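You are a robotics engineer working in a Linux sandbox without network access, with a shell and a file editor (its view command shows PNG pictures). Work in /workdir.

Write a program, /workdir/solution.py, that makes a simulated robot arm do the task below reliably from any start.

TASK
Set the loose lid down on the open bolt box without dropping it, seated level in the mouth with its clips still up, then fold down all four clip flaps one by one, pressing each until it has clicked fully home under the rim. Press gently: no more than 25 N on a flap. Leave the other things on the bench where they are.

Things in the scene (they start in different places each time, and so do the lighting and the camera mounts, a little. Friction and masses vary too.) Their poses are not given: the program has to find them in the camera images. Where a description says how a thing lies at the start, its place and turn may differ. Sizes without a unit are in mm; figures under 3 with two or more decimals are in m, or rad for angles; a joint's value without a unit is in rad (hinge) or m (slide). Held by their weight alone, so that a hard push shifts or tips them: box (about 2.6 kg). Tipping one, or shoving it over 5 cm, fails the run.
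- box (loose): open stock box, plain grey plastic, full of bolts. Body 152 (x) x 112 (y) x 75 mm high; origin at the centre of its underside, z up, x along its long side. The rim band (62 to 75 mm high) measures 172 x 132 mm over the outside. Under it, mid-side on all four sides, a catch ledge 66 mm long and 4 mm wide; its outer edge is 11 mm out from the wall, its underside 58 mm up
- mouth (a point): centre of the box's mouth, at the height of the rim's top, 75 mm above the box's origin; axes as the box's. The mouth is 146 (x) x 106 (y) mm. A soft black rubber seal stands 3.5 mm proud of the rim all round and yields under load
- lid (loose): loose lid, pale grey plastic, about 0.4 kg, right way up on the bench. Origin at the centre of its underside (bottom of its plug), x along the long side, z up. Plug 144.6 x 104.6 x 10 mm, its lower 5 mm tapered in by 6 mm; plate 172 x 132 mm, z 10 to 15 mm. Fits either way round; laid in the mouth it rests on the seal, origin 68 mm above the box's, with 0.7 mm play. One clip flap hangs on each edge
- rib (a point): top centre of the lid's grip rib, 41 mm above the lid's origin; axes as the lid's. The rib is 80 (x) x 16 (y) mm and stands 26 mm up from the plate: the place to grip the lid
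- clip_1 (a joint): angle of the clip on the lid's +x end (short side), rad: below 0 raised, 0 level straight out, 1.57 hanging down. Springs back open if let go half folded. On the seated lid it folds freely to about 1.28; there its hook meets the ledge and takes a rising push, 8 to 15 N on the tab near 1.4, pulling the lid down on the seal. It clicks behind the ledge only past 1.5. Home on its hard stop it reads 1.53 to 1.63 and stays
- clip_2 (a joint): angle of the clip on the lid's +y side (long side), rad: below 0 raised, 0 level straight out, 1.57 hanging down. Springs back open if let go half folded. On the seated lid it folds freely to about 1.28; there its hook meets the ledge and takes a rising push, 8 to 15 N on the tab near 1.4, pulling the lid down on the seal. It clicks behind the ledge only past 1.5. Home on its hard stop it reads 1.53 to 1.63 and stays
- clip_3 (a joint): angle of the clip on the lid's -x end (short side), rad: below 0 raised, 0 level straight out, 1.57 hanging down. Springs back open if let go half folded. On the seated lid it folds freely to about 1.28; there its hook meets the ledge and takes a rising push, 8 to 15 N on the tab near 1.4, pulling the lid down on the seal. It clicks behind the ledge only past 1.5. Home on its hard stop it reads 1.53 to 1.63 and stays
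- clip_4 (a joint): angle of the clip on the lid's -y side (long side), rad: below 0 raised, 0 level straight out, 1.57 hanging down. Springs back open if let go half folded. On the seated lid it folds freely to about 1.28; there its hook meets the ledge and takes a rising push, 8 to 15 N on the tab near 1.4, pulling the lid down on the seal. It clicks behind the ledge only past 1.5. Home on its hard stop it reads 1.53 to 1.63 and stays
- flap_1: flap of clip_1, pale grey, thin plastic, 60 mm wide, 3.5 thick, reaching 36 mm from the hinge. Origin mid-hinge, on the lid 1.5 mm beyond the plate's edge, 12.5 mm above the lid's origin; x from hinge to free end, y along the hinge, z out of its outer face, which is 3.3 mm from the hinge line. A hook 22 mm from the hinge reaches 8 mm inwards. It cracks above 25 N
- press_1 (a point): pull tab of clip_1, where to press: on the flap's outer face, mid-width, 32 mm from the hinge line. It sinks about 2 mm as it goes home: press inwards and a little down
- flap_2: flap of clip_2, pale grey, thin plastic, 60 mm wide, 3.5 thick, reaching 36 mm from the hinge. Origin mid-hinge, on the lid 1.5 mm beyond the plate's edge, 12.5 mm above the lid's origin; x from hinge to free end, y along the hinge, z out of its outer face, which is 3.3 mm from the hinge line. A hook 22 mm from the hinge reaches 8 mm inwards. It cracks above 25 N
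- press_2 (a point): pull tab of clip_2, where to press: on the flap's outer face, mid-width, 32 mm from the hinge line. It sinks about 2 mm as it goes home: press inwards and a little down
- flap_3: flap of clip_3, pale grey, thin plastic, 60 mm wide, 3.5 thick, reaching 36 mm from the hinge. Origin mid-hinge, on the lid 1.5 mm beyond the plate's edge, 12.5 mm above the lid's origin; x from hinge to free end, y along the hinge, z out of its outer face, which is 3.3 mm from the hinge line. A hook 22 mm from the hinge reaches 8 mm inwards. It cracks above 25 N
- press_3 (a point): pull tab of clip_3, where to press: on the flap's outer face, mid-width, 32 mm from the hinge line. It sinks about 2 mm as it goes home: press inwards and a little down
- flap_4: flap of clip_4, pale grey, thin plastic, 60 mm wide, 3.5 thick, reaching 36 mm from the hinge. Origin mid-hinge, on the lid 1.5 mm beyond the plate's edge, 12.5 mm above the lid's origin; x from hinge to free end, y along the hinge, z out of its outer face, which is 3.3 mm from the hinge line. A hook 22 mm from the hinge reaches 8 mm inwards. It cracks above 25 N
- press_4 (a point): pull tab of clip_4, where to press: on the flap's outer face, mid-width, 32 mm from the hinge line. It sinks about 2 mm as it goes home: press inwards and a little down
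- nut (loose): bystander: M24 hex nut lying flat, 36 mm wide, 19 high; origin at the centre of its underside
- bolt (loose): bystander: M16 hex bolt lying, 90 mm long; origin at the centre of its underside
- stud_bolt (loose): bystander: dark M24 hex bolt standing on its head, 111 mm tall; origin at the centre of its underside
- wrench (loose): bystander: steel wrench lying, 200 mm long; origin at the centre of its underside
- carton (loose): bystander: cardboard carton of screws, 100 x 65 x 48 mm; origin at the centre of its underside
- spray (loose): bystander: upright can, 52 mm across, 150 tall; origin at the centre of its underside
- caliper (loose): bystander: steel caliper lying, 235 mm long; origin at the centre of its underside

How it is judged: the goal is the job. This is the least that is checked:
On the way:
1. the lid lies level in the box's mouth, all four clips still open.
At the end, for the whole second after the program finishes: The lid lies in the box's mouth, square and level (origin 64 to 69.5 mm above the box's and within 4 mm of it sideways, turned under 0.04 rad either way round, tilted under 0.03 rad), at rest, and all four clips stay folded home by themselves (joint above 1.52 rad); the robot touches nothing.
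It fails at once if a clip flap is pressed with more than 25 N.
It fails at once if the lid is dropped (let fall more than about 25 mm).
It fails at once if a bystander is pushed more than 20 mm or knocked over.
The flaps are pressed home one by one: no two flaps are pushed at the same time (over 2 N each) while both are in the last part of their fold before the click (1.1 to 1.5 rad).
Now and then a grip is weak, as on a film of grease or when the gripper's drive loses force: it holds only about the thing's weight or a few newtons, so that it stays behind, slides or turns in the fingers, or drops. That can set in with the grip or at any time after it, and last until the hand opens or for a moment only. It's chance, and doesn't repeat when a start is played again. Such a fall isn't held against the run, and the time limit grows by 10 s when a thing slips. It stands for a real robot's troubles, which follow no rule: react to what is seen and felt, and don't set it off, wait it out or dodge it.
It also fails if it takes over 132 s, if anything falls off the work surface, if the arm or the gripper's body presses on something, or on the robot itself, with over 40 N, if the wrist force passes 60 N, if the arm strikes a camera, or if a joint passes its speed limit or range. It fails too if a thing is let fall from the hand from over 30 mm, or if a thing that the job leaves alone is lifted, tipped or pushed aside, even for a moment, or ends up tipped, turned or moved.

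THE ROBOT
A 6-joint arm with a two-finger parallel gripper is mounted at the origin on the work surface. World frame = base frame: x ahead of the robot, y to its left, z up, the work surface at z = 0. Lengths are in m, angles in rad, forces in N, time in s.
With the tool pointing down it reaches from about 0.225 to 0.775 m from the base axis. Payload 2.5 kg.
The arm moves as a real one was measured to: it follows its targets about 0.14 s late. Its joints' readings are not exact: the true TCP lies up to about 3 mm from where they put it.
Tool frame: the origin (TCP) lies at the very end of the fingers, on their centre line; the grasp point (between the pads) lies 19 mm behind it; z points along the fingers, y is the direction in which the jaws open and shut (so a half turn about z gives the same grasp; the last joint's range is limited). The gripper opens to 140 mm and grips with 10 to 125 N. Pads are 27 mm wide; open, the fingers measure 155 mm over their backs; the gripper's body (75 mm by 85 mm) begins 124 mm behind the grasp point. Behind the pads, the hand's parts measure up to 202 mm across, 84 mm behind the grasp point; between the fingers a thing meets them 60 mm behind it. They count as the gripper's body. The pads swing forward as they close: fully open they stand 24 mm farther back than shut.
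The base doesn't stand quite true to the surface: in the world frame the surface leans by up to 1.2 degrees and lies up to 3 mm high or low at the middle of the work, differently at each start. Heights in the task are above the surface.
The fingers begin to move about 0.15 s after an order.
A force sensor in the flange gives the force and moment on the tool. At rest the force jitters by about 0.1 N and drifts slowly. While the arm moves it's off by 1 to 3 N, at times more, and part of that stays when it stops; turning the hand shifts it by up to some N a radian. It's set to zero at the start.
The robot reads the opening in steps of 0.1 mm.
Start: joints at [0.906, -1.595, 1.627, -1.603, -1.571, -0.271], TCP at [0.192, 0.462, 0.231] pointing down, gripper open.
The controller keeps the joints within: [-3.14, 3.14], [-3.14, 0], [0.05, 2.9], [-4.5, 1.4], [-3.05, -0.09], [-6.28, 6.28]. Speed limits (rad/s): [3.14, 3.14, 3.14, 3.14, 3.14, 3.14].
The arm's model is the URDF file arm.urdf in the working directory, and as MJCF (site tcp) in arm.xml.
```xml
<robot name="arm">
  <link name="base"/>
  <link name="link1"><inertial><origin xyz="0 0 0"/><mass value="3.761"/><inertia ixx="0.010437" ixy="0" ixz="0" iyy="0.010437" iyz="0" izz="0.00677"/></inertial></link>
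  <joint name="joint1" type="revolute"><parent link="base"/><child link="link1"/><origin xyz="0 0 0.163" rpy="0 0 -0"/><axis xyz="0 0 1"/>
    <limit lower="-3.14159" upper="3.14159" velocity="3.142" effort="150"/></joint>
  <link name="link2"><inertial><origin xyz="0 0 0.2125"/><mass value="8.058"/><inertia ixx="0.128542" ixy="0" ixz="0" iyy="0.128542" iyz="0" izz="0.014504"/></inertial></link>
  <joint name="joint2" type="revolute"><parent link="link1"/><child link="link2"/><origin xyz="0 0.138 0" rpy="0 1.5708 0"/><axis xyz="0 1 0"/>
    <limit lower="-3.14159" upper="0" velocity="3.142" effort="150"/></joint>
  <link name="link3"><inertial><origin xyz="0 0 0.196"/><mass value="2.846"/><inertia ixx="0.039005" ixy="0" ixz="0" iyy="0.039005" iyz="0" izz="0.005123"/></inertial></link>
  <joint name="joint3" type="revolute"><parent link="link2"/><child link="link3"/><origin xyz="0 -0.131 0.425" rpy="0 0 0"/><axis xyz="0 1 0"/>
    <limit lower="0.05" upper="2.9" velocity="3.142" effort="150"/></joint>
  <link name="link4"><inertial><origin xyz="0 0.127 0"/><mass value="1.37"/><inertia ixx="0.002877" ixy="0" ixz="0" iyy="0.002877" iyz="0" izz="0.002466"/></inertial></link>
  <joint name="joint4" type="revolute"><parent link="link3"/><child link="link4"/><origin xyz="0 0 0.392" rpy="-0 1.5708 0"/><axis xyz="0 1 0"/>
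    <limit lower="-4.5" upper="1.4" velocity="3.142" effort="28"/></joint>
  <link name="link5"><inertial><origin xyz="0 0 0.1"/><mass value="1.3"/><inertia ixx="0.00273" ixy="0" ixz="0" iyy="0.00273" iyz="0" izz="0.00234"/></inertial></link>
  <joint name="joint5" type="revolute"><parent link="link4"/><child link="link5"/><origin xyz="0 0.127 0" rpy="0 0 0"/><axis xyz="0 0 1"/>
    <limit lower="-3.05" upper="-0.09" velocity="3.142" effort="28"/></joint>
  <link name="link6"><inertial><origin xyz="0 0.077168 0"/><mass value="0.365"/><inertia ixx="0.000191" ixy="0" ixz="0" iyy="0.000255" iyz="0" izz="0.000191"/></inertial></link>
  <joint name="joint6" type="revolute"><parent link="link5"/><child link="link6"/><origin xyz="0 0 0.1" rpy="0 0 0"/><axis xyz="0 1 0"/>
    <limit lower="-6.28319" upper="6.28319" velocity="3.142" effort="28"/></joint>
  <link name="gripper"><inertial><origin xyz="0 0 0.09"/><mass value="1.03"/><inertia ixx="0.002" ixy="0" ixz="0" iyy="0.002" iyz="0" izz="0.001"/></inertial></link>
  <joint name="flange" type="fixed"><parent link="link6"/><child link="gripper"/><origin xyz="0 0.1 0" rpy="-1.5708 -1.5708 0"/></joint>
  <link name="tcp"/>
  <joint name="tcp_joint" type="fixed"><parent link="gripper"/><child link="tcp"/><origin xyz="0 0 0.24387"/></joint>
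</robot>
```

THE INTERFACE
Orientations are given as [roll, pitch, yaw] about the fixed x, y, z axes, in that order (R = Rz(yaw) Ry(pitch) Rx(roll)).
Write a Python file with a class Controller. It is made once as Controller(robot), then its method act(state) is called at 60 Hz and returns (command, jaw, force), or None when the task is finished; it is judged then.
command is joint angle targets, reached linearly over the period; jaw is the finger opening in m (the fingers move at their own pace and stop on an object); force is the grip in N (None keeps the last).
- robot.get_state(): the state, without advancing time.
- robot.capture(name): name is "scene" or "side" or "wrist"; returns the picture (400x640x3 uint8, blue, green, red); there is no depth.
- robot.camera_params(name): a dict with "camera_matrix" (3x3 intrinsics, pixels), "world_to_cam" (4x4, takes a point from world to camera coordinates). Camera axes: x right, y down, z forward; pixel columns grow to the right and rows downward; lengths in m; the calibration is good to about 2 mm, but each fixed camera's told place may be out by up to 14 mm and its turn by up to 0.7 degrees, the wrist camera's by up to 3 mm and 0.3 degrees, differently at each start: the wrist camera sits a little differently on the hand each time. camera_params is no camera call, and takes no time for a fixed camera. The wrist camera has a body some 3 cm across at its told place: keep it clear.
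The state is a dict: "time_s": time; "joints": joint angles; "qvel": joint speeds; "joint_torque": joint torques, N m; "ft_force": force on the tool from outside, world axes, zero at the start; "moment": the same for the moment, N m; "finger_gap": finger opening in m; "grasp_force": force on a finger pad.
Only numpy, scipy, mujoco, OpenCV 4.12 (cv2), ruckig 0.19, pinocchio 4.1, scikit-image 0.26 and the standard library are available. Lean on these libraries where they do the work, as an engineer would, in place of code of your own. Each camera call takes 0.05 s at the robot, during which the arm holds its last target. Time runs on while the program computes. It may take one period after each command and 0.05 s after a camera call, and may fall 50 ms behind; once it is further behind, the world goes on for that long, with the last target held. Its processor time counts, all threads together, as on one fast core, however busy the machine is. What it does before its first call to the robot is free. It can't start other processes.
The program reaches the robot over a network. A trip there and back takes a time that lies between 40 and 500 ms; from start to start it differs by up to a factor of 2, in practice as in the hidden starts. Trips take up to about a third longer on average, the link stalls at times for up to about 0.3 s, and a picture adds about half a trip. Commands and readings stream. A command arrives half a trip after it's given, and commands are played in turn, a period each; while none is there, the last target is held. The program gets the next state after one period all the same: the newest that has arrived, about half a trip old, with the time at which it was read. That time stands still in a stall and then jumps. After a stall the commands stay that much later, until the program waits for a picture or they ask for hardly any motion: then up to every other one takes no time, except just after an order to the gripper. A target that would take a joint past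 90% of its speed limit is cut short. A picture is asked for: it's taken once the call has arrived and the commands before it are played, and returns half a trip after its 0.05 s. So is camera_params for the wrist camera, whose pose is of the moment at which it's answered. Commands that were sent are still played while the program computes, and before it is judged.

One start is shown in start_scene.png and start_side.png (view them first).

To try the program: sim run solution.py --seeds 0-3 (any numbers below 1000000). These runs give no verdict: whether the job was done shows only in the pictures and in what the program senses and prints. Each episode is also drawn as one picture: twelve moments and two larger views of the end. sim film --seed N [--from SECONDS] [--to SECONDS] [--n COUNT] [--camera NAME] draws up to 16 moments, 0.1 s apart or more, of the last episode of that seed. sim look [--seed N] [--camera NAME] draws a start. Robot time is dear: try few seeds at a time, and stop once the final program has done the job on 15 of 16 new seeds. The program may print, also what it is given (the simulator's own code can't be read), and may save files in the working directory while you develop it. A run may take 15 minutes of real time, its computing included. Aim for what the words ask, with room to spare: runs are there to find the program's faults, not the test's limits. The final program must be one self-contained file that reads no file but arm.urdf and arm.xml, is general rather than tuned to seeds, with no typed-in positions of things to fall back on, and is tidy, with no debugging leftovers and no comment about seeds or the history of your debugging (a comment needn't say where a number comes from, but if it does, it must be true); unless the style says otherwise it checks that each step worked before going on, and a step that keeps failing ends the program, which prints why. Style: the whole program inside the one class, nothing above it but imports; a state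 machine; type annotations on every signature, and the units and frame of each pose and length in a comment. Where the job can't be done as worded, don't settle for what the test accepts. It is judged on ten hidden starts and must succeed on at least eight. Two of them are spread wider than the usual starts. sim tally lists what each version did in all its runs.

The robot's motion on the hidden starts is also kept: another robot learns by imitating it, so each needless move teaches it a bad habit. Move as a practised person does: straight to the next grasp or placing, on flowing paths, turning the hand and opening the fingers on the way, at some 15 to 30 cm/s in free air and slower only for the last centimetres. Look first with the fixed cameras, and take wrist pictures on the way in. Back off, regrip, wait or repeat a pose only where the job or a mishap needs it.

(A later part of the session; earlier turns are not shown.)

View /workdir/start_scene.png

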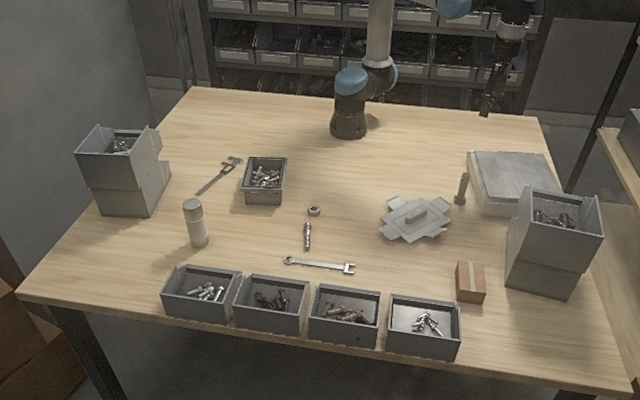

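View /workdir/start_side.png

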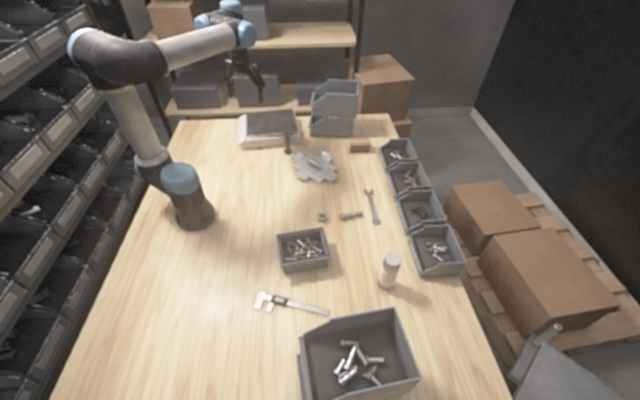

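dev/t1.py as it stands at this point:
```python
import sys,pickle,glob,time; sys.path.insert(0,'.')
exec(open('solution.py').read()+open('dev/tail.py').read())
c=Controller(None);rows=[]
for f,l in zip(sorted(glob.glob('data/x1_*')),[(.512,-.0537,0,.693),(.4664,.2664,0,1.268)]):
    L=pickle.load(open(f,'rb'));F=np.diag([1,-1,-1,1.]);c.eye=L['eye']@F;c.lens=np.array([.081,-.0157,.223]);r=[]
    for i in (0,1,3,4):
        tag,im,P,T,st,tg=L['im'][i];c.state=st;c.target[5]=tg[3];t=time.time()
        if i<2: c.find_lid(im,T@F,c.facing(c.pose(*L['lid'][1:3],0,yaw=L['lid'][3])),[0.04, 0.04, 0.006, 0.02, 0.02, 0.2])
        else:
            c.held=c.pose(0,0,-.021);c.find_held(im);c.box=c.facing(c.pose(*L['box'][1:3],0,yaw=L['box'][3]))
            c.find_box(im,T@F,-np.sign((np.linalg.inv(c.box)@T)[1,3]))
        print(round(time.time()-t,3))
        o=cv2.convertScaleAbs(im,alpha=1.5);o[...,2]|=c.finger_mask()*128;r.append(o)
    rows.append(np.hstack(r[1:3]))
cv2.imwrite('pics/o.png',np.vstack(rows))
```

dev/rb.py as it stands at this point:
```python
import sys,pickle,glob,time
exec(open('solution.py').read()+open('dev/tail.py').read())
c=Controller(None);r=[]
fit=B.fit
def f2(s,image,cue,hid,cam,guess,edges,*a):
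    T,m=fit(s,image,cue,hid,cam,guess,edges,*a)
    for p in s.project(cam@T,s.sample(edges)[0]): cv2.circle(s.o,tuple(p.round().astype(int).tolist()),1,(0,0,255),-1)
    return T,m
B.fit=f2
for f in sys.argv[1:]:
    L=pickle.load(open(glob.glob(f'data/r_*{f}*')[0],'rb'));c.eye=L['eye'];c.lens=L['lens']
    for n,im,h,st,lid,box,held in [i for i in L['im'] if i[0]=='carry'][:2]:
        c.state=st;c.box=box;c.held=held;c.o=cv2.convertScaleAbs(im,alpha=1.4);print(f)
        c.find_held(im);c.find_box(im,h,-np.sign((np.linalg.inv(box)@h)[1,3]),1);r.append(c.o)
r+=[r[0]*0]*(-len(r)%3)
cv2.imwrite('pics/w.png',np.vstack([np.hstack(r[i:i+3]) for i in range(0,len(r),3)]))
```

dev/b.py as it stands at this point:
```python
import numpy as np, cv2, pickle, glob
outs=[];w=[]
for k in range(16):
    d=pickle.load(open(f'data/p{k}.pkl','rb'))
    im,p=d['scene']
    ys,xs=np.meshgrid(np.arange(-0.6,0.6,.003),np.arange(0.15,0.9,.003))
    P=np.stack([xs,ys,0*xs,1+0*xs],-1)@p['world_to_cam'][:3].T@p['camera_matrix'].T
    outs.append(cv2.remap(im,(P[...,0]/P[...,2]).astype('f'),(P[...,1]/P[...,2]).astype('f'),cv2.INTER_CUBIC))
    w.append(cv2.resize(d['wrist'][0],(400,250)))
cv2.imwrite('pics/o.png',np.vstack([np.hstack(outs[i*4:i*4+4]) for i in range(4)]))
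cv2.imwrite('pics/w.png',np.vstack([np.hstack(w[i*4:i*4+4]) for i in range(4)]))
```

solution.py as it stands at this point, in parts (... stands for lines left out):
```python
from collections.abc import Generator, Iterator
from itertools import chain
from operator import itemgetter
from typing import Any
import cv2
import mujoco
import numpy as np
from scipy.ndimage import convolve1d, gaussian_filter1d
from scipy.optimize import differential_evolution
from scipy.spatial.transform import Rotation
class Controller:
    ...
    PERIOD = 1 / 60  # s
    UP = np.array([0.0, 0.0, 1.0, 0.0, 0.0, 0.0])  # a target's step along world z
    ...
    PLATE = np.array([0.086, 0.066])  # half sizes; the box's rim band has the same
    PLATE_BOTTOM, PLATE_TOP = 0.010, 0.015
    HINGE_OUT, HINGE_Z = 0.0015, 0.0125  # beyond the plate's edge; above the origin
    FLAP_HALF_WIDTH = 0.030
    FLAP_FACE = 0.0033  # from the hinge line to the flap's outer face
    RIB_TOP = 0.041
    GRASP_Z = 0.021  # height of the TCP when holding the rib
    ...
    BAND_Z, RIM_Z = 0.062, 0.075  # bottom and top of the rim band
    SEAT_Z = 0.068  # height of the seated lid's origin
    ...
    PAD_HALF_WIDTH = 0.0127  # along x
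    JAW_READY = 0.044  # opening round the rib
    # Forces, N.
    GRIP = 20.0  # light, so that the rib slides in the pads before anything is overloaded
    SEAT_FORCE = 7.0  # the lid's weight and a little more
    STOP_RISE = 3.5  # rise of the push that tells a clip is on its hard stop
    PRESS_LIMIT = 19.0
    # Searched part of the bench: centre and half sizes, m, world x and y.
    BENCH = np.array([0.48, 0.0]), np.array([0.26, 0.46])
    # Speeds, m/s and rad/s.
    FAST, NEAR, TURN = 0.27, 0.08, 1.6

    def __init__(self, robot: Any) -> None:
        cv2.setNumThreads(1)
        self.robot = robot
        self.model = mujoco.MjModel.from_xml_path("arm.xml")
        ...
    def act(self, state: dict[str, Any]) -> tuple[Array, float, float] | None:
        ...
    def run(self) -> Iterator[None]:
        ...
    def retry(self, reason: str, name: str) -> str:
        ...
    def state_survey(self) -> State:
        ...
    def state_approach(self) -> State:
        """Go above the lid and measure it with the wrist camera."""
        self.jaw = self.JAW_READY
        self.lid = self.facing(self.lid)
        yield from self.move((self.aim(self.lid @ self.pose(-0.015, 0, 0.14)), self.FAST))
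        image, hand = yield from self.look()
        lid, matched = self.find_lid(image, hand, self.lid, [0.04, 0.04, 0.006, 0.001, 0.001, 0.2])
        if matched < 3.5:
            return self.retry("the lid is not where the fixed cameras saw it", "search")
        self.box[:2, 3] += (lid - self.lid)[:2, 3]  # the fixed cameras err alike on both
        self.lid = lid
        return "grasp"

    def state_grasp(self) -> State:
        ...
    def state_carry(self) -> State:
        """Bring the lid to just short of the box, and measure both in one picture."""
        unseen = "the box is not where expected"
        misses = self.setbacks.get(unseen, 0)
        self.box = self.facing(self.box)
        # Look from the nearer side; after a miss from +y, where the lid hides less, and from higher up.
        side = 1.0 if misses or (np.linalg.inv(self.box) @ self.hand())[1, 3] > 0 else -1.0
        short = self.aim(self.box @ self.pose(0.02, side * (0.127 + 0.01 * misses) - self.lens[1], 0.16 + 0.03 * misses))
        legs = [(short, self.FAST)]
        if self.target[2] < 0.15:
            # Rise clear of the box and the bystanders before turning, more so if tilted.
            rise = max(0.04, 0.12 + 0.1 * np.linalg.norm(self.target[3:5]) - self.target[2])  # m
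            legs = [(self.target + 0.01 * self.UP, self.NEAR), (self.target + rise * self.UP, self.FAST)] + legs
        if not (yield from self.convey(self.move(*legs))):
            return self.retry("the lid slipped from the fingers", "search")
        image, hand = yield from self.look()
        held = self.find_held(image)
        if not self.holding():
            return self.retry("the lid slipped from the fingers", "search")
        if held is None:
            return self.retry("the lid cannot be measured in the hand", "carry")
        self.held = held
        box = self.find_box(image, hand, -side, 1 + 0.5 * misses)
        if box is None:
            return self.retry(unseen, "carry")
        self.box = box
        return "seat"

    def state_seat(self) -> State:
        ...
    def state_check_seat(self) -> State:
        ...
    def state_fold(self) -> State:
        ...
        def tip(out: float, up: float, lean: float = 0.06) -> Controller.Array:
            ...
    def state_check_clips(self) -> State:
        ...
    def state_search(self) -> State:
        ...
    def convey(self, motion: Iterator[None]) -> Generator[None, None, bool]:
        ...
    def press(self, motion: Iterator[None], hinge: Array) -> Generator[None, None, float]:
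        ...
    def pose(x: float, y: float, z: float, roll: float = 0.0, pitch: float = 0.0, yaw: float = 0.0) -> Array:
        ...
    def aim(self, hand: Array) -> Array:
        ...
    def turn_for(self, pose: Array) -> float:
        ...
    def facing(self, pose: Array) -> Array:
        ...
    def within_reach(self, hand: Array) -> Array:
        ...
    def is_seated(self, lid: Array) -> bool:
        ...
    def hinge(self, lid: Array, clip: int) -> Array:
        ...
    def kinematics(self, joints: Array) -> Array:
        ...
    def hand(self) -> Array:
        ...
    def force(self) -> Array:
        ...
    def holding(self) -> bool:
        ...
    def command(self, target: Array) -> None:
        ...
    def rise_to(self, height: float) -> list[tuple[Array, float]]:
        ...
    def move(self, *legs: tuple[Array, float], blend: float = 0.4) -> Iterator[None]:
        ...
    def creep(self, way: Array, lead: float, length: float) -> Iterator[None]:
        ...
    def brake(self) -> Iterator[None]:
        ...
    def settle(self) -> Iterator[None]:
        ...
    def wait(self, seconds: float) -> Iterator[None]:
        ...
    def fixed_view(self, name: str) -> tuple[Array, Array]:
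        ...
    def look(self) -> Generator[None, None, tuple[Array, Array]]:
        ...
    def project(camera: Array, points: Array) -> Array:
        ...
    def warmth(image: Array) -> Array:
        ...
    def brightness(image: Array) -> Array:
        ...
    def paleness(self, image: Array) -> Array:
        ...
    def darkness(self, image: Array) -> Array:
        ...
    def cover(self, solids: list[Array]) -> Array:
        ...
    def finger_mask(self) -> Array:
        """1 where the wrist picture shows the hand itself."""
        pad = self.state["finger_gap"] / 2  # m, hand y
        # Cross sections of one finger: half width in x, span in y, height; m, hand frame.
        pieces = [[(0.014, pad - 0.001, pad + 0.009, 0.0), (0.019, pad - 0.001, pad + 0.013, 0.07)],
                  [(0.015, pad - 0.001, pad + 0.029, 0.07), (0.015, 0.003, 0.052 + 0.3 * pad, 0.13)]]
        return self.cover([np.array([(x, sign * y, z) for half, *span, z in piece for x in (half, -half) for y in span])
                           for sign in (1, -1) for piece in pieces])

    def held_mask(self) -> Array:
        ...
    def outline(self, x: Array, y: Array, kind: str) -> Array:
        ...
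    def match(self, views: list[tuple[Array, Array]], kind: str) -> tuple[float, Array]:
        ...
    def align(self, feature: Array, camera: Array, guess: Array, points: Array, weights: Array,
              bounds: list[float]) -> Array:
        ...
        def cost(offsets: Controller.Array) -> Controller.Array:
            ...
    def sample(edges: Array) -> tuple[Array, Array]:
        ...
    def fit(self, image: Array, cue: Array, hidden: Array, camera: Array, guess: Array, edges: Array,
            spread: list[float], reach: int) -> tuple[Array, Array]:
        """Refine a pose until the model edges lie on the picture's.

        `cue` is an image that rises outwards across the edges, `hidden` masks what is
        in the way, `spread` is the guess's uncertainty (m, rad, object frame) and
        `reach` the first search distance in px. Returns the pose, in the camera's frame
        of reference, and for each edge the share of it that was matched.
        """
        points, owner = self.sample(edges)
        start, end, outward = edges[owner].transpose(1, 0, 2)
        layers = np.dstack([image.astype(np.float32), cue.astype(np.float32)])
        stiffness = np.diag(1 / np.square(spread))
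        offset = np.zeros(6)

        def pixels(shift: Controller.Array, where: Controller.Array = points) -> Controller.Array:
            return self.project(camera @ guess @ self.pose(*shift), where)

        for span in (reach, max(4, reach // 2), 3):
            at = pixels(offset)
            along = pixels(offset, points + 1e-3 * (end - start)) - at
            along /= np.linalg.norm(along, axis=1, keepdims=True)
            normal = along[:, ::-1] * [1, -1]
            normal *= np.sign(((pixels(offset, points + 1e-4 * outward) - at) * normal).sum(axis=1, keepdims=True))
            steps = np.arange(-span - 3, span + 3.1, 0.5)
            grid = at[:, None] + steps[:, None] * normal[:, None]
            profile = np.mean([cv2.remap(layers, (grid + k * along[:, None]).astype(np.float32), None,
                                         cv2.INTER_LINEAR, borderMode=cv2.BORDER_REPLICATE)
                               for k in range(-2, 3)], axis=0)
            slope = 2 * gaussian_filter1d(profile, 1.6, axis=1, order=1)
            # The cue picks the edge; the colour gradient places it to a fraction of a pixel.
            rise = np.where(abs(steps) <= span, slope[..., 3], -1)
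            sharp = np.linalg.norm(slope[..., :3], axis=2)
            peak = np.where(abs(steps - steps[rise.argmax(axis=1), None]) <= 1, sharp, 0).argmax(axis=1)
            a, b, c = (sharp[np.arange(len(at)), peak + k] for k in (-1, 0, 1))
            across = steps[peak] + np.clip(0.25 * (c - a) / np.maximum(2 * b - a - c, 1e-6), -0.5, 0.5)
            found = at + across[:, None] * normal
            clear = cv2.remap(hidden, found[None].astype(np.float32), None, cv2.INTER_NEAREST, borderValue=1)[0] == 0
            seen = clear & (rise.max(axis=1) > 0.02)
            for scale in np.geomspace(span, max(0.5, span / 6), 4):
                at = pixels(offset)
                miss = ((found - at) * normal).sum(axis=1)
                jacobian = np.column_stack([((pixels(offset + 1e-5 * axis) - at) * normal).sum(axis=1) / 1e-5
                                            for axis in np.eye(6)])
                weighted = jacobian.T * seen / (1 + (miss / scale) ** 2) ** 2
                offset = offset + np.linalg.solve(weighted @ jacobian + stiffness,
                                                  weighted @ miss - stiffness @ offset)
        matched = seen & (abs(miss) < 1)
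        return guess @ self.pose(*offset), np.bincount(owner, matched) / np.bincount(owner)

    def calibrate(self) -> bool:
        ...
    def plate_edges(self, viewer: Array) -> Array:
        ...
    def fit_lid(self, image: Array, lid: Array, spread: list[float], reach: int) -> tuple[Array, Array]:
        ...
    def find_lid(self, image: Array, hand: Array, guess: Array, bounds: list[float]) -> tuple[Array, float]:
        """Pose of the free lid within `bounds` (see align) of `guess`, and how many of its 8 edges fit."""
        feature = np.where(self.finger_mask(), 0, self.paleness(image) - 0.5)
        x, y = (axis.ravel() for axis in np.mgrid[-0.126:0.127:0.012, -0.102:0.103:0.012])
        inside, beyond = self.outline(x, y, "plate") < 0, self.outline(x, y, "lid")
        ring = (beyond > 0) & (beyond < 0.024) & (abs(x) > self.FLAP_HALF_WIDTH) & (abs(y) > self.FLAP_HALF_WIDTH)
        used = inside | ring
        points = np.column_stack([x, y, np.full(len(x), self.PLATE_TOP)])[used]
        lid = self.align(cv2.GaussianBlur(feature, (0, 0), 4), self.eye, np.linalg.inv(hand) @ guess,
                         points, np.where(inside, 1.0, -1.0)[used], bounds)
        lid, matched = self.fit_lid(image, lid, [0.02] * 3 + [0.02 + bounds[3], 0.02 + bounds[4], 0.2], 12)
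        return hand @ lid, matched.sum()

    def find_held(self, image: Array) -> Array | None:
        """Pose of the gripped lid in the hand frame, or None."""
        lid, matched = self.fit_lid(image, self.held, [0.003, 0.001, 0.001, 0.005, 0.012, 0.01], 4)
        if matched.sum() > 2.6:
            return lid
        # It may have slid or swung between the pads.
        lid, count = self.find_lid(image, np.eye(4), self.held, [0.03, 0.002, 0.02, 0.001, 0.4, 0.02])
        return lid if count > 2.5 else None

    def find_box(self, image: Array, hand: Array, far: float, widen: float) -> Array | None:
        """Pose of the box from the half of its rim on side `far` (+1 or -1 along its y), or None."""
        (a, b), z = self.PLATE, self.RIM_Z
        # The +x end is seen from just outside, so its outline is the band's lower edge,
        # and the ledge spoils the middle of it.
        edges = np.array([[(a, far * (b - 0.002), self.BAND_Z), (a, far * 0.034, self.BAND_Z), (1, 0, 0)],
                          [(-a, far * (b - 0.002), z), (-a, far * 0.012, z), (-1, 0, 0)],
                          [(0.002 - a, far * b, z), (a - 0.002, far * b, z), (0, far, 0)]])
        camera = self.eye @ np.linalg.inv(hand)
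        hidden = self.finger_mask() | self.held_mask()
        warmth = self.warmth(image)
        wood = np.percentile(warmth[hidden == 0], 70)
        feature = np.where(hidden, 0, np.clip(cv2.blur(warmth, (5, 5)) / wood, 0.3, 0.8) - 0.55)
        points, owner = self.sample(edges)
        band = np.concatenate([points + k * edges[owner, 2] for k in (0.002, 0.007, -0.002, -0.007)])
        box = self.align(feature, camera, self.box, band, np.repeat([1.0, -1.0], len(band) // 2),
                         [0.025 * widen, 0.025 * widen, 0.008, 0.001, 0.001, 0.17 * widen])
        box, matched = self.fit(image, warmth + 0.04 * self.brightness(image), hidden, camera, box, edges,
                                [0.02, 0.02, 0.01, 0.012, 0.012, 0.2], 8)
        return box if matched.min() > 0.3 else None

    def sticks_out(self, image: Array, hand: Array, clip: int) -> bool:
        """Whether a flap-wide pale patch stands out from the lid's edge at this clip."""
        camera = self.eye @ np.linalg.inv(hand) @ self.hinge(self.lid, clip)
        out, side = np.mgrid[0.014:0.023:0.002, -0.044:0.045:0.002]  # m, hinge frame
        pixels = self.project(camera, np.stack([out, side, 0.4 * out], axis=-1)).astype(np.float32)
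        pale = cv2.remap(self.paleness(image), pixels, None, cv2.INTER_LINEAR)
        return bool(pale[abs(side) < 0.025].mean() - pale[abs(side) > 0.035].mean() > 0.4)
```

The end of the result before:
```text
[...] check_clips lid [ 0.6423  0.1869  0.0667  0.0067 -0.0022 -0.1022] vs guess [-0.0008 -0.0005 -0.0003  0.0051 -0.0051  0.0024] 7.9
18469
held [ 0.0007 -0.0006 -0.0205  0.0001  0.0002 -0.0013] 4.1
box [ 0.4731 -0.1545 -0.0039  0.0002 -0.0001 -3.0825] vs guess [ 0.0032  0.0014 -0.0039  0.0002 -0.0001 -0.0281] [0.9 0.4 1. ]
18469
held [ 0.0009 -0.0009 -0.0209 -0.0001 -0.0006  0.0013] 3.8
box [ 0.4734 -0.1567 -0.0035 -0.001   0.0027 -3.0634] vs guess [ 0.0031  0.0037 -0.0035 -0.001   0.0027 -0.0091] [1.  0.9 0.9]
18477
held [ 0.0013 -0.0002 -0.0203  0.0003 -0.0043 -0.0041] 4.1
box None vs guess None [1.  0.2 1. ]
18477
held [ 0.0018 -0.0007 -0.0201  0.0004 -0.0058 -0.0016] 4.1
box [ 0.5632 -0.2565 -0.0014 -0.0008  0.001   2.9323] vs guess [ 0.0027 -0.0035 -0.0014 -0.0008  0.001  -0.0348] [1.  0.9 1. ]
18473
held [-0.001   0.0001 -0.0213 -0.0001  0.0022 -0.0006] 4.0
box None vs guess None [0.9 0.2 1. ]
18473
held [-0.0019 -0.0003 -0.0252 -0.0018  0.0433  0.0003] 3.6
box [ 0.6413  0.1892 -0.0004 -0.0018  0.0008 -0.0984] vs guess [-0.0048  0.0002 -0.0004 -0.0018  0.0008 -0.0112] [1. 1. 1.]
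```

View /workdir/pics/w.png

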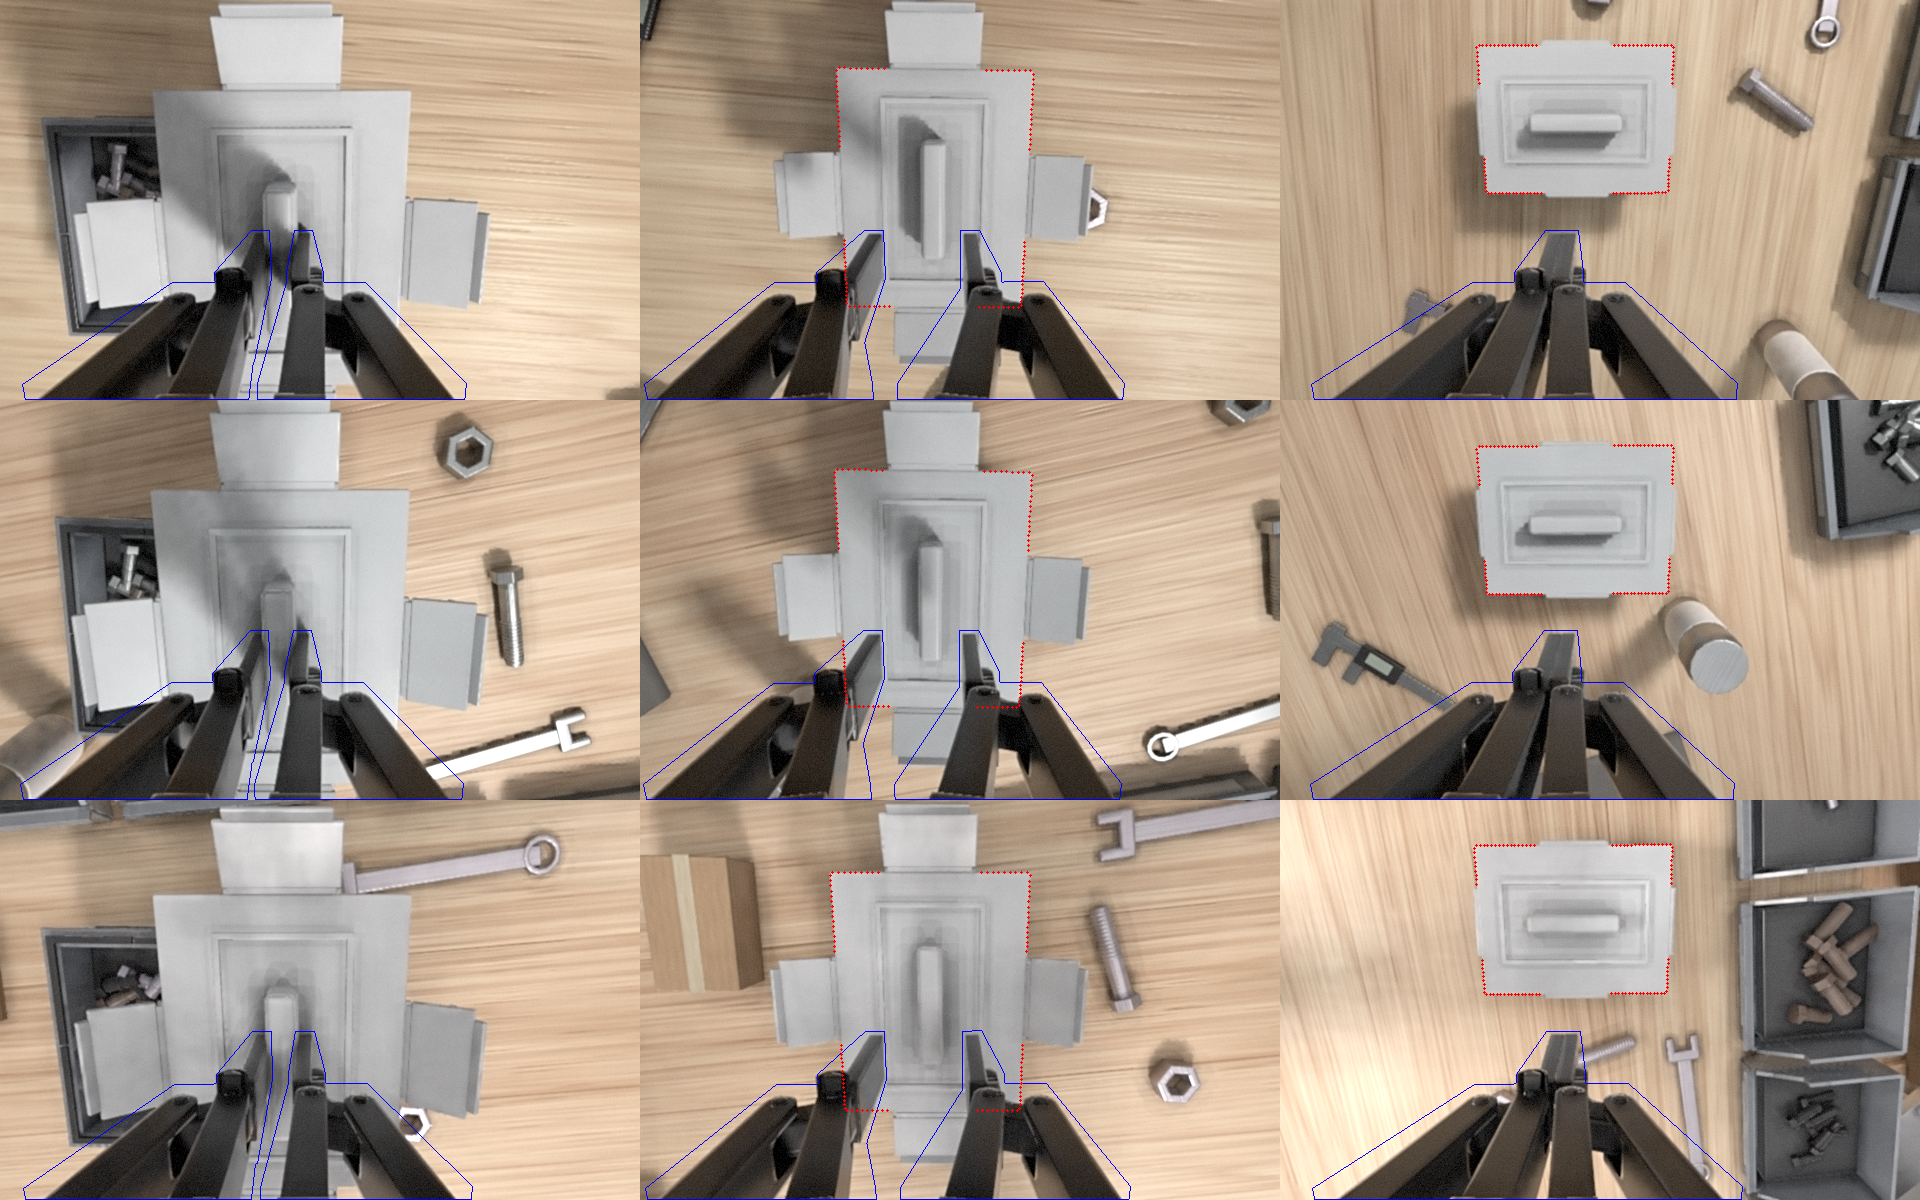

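```bash
cd /workdir; python - <<'E'
s=open('solution.py').read()
s=s.replace("stiffness = np.diag(1 / np.square(spread))","stiffness = np.diag(np.square(self.EDGE_NOISE / np.array(spread)))")
s=s.replace("    # Speeds, m/s","    EDGE_NOISE = 0.35  # px, on one edge point\n    # Speeds, m/s")
open('solution.py','w').write(s)
E
cat > dev/tilt.py <<'E'
import sys,pickle,glob,time
exec(open('solution.py').read()+open('dev/tail.py').read())
c=Controller(None);np.set_printoptions(precision=1,suppress=True,linewidth=170)
for f in sorted(glob.glob('data/r_*')):
    if len(sys.argv)>1 and f<'data/r_'+sys.argv[1]: continue
    L=pickle.load(open(f,'rb'));c.eye=L['eye'];c.lens=L['lens'];print(f)
    for n,im,h,st,lid,box,held in L['im']:
        c.state=st;c.box=box;c.held=held
        if n=='carry':
            c.held=B.find_held(c,im)
            if c.held is None: print('no held');continue
            T=B.find_box(c,im,h,-np.sign((np.linalg.inv(box)@h)[1,3]),1);m=c.m.min()
            print('     held',c.vec(c.held)*1e3)
            if T is None: print('  no box',c.m);continue
            T=T@c.pose(0,0,.068)
        elif n=='search': continue
        else: T,m=B.find_lid(c,im,h,lid,[0.04, 0.04, 0.006, 0.001, 0.001, 0.2])
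        print(f'  {n:12}',T[:3,3]*1e3,'normal',T[:2,2]*1e3,'yaw',round(c.vec(T)[5]%np.pi*1e3),round(m,1))
E
python dev/tilt.py
```

```text
data/r_17838_486.pkl
  approach     [512.6 -54.5  -0.6] normal [ -0.8 -18.2] yaw 690 6.8
     held [ -0.1   0.5 -21.    0.2   3.8  -5.2]
  carry        [487.  257.2  75.8] normal [ 0.5 -1.2] yaw 2746 0.4
  inspect      [485.7 259.6  71.7] normal [-4.6 -1.6] yaw 2746 5.2
  inspect      [485.1 261.   69.9] normal [-5.4  1.2] yaw 2758 5.9
data/r_17841_608.pkl
  approach     [467.1 265.9  -1.8] normal [-5.  2.] yaw 1265 5.5
     held [  0.2   0.4 -21.3  -0.3   0.7   0.3]
  carry        [ 608.3 -244.5   66.4] normal [ 7.8 -2.2] yaw 359 0.9
  inspect      [ 607.1 -244.6   65.6] normal [-3.3 40.5] yaw 360 5.1
  inspect      [ 608.5 -244.2   63.5] normal [15.3 -3. ] yaw 348 5.7
data/r_18238_475.pkl
  approach     [572.1 101.3  -2.3] normal [-18.7  -2.5] yaw 1952 6.0
     held [  0.8  -0.2 -20.4   0.9   0.8  -7.8]
  no box [1.  0.3 1. ]
     held [  0.6  -0.3 -20.3   0.8   2.2  -6.4]
  no box [0.9 0.  0.3]
     held [  0.5  -0.4 -20.2   0.6   8.2  -6.2]
  no box [1.  0.  0.6]
     held [  1.7   0.6 -20.8   0.4  -7.8 -21.1]
  no box [1.  0.  0.7]
data/r_18282_562.pkl
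  approach     [567.2 -97.8  -0.8] normal [-16.3   6.5] yaw 1608 5.6
     held [  2.7   0.5 -20.6   0.5  -6.9  -4.7]
  carry        [560.8 164.9  68.2] normal [ 3.8 -3.8] yaw 2811 1.0
  check_seat   [561.6 164.2  66.6] normal [-4.  1.] yaw 2805 4.2
  check_clips  [560.7 163.1  65. ] normal [-14.9  -9.7] yaw 2805 6.6
data/r_18283_567.pkl
  approach     [509.9 235.5   1.7] normal [-21.2  -9. ] yaw 858 5.6
     held [ -0.9  -0.6 -20.1   0.2  -0.4   4.9]
  carry        [ 567.6 -181.5   63.8] normal [-4.7 -8.1] yaw 2964 1.0
  check_seat   [ 566.9 -181.5   63.7] normal [ 1.9 32.9] yaw 2960 4.8
  check_clips  [ 568.  -181.9   61.7] normal [-12.9   4.3] yaw 2966 8.0
data/r_18297_525.pkl
  approach     [ 462.3 -268.7   -5.9] normal [-9.6 -4.1] yaw 657 5.2
     held [  0.3   0.4 -21.7  -0.2 -11.1  -4.1]
  carry        [527.3 249.2  71.3] normal [ 5.9 -1. ] yaw 2812 0.6
  check_seat   [524.9 250.2  69.7] normal [-8.4 -1.4] yaw 2813 5.0
     held [  0.4   0.  -22.   -0.6   4.7  -0.9]
  carry        [526.3 250.7  71.2] normal [-3.4 -4.7] yaw 2811 1.0
  check_seat   [525.7 250.1  69.9] normal [-6.5 -1.6] yaw 2811 5.1
  check_clips  [526.  248.7  68.6] normal [-18.2   7.4] yaw 2812 8.0
data/r_18469_473.pkl
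  approach     [572.2 101.1  -2.3] normal [-17.6  -1.8] yaw 1953 6.0
     held [  0.6  -0.6 -20.2   0.2   6.   -1.5]
  carry        [ 473.  -154.6   63.8] normal [-1.7  1.8] yaw 60 0.4
     held [  1.   -1.  -21.3  -0.5  -5.8   2. ]
  carry        [ 473.  -156.6   63.8] normal [-9.8 -7.5] yaw 74 0.9
  check_seat   [ 472.1 -153.6   62.2] normal [-25.9  14.6] yaw 64 5.1
  check_clips  [ 472.  -155.4   60.9] normal [-13.3  12.3] yaw 64 8.0
data/r_18473_641.pkl
  approach     [ 568.  -179.4   -1.2] normal [14.5  4.9] yaw 90 5.4
     held [ -1.    0.1 -21.4  -0.2   1.9  -1. ]
  no box [0.9 0.2 1. ]
     held [ -1.7  -0.2 -28.6  -3.2  24.5   0.5]
  carry        [641.6 189.1  67.3] normal [7.8 0.7] yaw 3039 1.0
  check_seat   [640.5 189.   66.8] normal [  2.3 -27.7] yaw 3038 5.0
  check_clips  [642.3 186.9  66.8] normal [ -5.1 -11.5] yaw 3039 7.9
data/r_18475_562.pkl
  approach     [567.2 -97.8  -0.8] normal [-16.3   6.5] yaw 1608 5.6
     held [  2.5   0.5 -20.3   1.4   6.2  -2.3]
  carry        [562.1 166.5  65.7] normal [-2.2  0.6] yaw 2805 0.8
  check_seat   [562.1 165.5  66.1] normal [ 5.6 13.9] yaw 2805 4.5
  check_clips  [561.  163.5  65.4] normal [-0.4 -6.8] yaw 2806 7.0
data/r_18477_563.pkl
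  approach     [563.2 273.5   3.7] normal [-15.7   1.9] yaw 2664 5.2
     held [  1.3  -0.2 -20.    0.5  -1.2  -4.3]
  no box [1.  0.2 1. ]
     held [  1.8  -0.7 -19.9   0.8  -2.8  -1.4]
  carry        [ 562.6 -256.2   65.8] normal [-18.2  -6.1] yaw 2923 1.0
  check_seat   [ 563.4 -253.6   63.8] normal [-3.3 18.2] yaw 2917 5.1
  check_clips  [ 562.7 -255.7   62.6] normal [3.7 8.5] yaw 2921 7.9
```

```bash
cd /workdir; cat > dev/edit3.py <<'E'
s=open('solution.py').read()
def rep(a,b):
    global s
    assert s.count(a)==1,a
    s=s.replace(a,b)
a=s.index("        (a, b), z = self.PLATE, self.RIM_Z");b=s.index("        camera = self.eye @ np.linalg.inv(hand)\n        hidden")
s=s[:a]+'''        (a, b), z = self.PLATE, self.RIM_Z
        # The camera is about above the +x end, where the ledge is part of the outline.
        end_z = self.BAND_Z if (np.linalg.inv(self.box) @ hand @ np.r_[self.lens, 1])[0] > a else z
        ledge_x, ledge_y, ledge_z = self.LEDGE
        edges = np.array([[(0.002 - a, far * b, z), (a - 0.002, far * b, z), (0, far, 0)],
                          [(-a, far * (b - 0.002), z), (-a, far * 0.025, z), (-1, 0, 0)],
                          [(a, far * (b - 0.002), end_z), (a, far * (ledge_y + 0.002), end_z), (1, 0, 0)],
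                          [(ledge_x, far * (ledge_y - 0.004), ledge_z), (ledge_x, -far * 0.02, ledge_z), (1, 0, 0)]])
'''+s[b:]
rep("[0.02, 0.02, 0.01, 0.012, 0.012, 0.2], 8)\n        return box if matched.min() > 0.3 else None","[0.02, 0.02, 0.01, 0.012, 0.015, 0.2], 8)\n        return box if min(matched[0], matched[1], matched[2:].max()) > 0.3 else None")
rep("    SEAT_Z =","    LEDGE = 0.087, 0.033, 0.060  # of the +x end: outer x, half length, mid height\n    SEAT_Z =")
rep("EDGE_NOISE = 0.35","EDGE_NOISE = 0.7")
rep("[0.02 + bounds[3], 0.02 + bounds[4], 0.2]","[0.012 + bounds[3], 0.012 + bounds[4], 0.2]")
rep("[0.003, 0.001, 0.001, 0.005, 0.012, 0.01]","[0.003, 0.001, 0.001, 0.004, 0.008, 0.008]")
rep("(0.015, pad - 0.001, pad + 0.029, 0.07), (0.015, 0.003, 0.052 + 0.3 * pad, 0.13)","(0.013, pad - 0.001, pad + 0.027, 0.07), (0.013, 0.003, 0.047 + 0.3 * pad, 0.13)")
rep("self.pose(0.02, side * (0.127 + 0.01 * misses) - self.lens[1], 0.16 + 0.03 * misses)","self.pose(0.015, aside, 0.16 + 0.03 * misses)")
rep("        short = self.aim(","        aside = 0.14 + 0.01 * misses if side > 0 else -0.118  # m, box y: keeps the far rim in view\n        short = self.aim(")
rep("self.lid @ self.pose(-0.015, 0, 0.14)","self.lid @ self.pose(-0.03, 0, 0.16)")
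open('solution.py','w').write(s)
E
python dev/edit3.py; python dev/tilt.py 184
```

```text
data/r_18469_473.pkl
  approach     [572.2 101.1  -2.4] normal [-10.6   1.3] yaw 1952 6.0
     held [  0.7  -0.6 -20.5   0.1   0.9  -1.4]
  carry        [ 472.8 -155.1   63.1] normal [-8.5  2.2] yaw 65 0.4
     held [  0.9  -1.  -20.9  -0.1  -1.1   1.5]
  carry        [ 473.8 -156.9   64.8] normal [ 8.1 -0.7] yaw 85 0.8
  check_seat   [ 472.1 -153.6   62.2] normal [-22.    3.7] yaw 63 5.1
  check_clips  [ 472.  -155.4   61. ] normal [-16.1   8.7] yaw 64 8.0
data/r_18473_641.pkl
  approach     [ 568.  -179.4   -1.3] normal [10.5 -0.9] yaw 91 5.6
     held [ -1.    0.  -21.3  -0.1   2.1   0.1]
  carry        [640.9 188.7  67.6] normal [-13.1   2.2] yaw 3022 0.4
     held [ -1.7  -0.3 -27.6  -1.8  27.3   0.6]
  carry        [641.9 189.1  67.5] normal [11.9 -1.9] yaw 3036 0.9
  check_seat   [640.5 189.1  67.2] normal [ 5.4 -0.7] yaw 3036 5.0
  check_clips  [642.3 186.9  66.6] normal [-2.4 -5.5] yaw 3039 7.9
data/r_18475_562.pkl
  approach     [567.2 -97.7  -1.1] normal [-1.7  2.2] yaw 1608 5.7
     held [  2.5   0.4 -20.4   0.4   1.9  -0.8]
  carry        [562.1 166.5  65.7] normal [-2.3 -0.2] yaw 2806 0.7
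  check_seat   [562.  165.5  66.4] normal [ 0.4 -0.1] yaw 2805 4.5
  check_clips  [561.  163.5  65.4] normal [ 0.1 -2.5] yaw 2806 7.1
data/r_18477_563.pkl
  approach     [563.2 273.5   3.5] normal [-10.   5.] yaw 2664 5.2
     held [  1.3  -0.3 -20.    0.3  -1.3  -3.6]
  no box [1.  0.2 1.  0.3]
     held [  1.8  -0.7 -20.    0.4  -4.7  -1.3]
  carry        [ 563.6 -256.9   67. ] normal [ 8.5 -3.2] yaw 2939 0.9
  check_seat   [ 563.4 -253.6   64. ] normal [-7.5  4. ] yaw 2917 5.1
  check_clips  [ 562.7 -255.7   62.7] normal [-1.   6.4] yaw 2921 7.8
```

```bash
cd /workdir; cat > dev/z.py <<'E'
import sys,pickle,glob,time
exec(open('solution.py').read()+open('dev/tail.py').read())
c=Controller(None);r=[];S=5
for f,i in (('18469',2),('18477',2),('18477',1)):
    L=pickle.load(open(glob.glob(f'data/r_*{f}*')[0],'rb'));c.eye=L['eye'];c.lens=L['lens']
    n,im,h,st,lid,box,held=L['im'][i]
    T=[e[3] for e in L['ev']][-1]
    o=cv2.resize(cv2.convertScaleAbs(im,alpha=1.7),None,fx=S,fy=S,interpolation=cv2.INTER_CUBIC)
    for z,col in((.075,(0,0,255)),(.062,(255,0,0))):
      for p in c.project(c.eye@np.linalg.inv(h)@T,np.array([(x,y,z) for x in np.linspace(-.086,.086,19) for y in np.linspace(-.066,.066,15) if abs(x)>.085 or abs(y)>.065])): cv2.circle(o,tuple(((p+.5)*S-.5).round().astype(int).tolist()),1,col,-1)
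    x=470 if i==2 else 35
    r.append(o[100*S:350*S,x*S:(x+130)*S])
cv2.imwrite('pics/w.png',np.hstack(r))
E
python dev/z.py
```

View /workdir/pics/w.png

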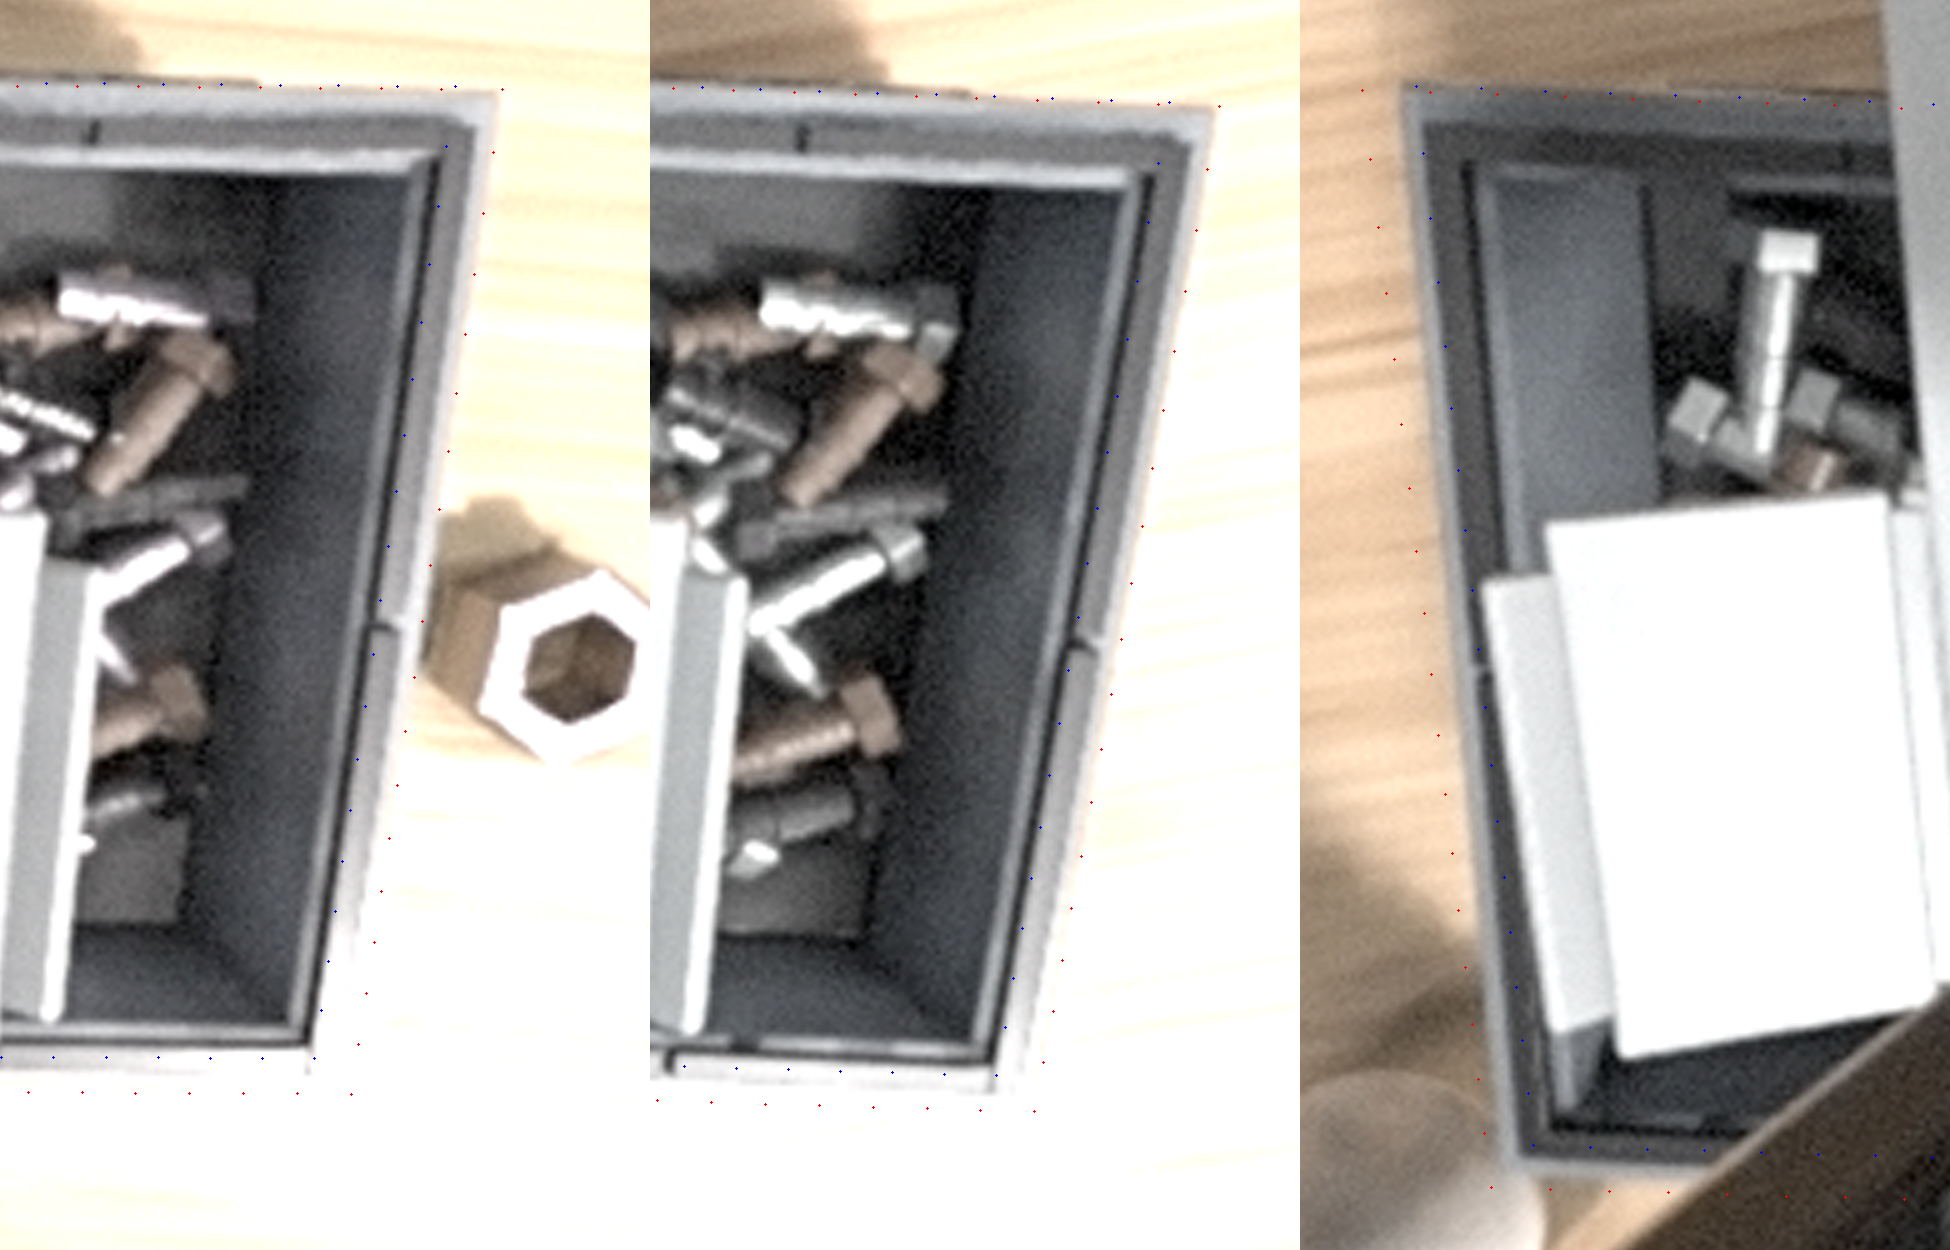

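```bash
cd /workdir; cat > dev/z2.py <<'E'
import sys,pickle,glob,time
exec(open('solution.py').read()+open('dev/tail.py').read())
c=Controller(None);np.set_printoptions(precision=2,suppress=True,linewidth=200)
for f,i in (('18469',2),('18477',2),('18475',1),('18473',2)):
    L=pickle.load(open(glob.glob(f'data/r_*{f}*')[0],'rb'));c.eye=L['eye'];c.lens=L['lens']
    n,im,h,st,lid,box,held=L['im'][i]
    T=[e[3] for e in L['ev']][-1];P=c.eye@np.linalg.inv(h)@T;print(f)
    for p0,p1,nn in (((-.07,-.066,.075),(-.03,-.066,.075),(1,0)),((.03,-.066,.075),(.07,-.066,.075),(1,0)),((-.086,-.06,.075),(-.086,-.02,.075),(0,1)),((.086,-.062,.062),(.086,-.036,.062),(0,-1))):
        px=c.project(P,np.linspace(p0,p1,30));g=(px[:,None]+np.arange(-6,7)[:,None]*np.array(nn)).astype('f')
        pr=cv2.remap(im.astype('f'),g,None,1).mean(0)
        print(pr[:,1].round().astype(int),(c.warmth(pr)*100).round().astype(int))
E
python dev/z2.py
```

```text
18469
[139 135 135 151 161 161 166 174 177 177 177 177 177] [ 1  1  1  2  4  7 11 15 17 19 21 21 21]
[ 83  84  99 122 131 135 144 153 156 156 156 156 155] [ 1  0  0  1  3  7 12 17 21 24 26 27 27]
[158 152 150 162 165 162 171 178 181 182 184 184 183] [ 1  1  2  3  5  9 13 16 18 19 20 20 20]
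[ 88 105 118 124 124 125 140 156 157 154 151 150 148] [-3 -3 -1  1  5 11 16 19 22 25 27 28 28]
18477
[119 116 120 139 148 148 160 170 173 173 173 173 173] [ 0  0  0  2  4  9 13 17 20 22 24 24 24]
[ 71  74  92 114 123 129 146 163 168 168 168 168 168] [-1 -2 -2  0  3  7 12 16 19 22 24 24 25]
[147 144 145 161 171 171 175 180 181 179 178 179 179] [ 0  0  1  2  4  7 11 15 18 20 21 22 22]
[ 91 103 108 112 115 118 132 148 150 149 150 151 151] [-4 -4 -2  0  5 12 18 21 25 28 29 29 29]
18475
[ 56  54  62  81  95 103 117 133 139 139 139 139 140] [ 3  3  2  3  5  9 14 17 21 24 26 27 27]
[ 55  57  71  86  92  98 115 132 137 137 137 137 137] [ 3  2  2  2  5 10 14 17 20 23 24 25 25]
[ 57  56  60  75  87  95 113 131 137 135 134 133 132] [ 3  3  3  3  6 11 15 18 22 25 27 28 28]
[ 77  78  80  85  92  98 108 118 123 124 125 126 127] [ 0  0  0  2  4  8 13 17 20 22 23 24 24]
18473
[ 65  64  68  84  99 107 122 140 145 145 145 145 145] [ 2  1  2  3  5 10 15 19 23 26 28 29 29]
[ 57  57  66  81  89  95 113 130 136 135 135 134 134] [ 1  1  1  3  6 12 17 21 25 28 30 31 31]
[ 66  66  70  82  91  98 116 137 144 144 143 142 142] [ 1  2  2  3  6 11 15 18 21 24 26 26 27]
[ 96  96  97  98  95  95 108 121 128 131 133 133 133] [-2 -1  0  3  9 15 20 23 25 26 26 26 26]
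```

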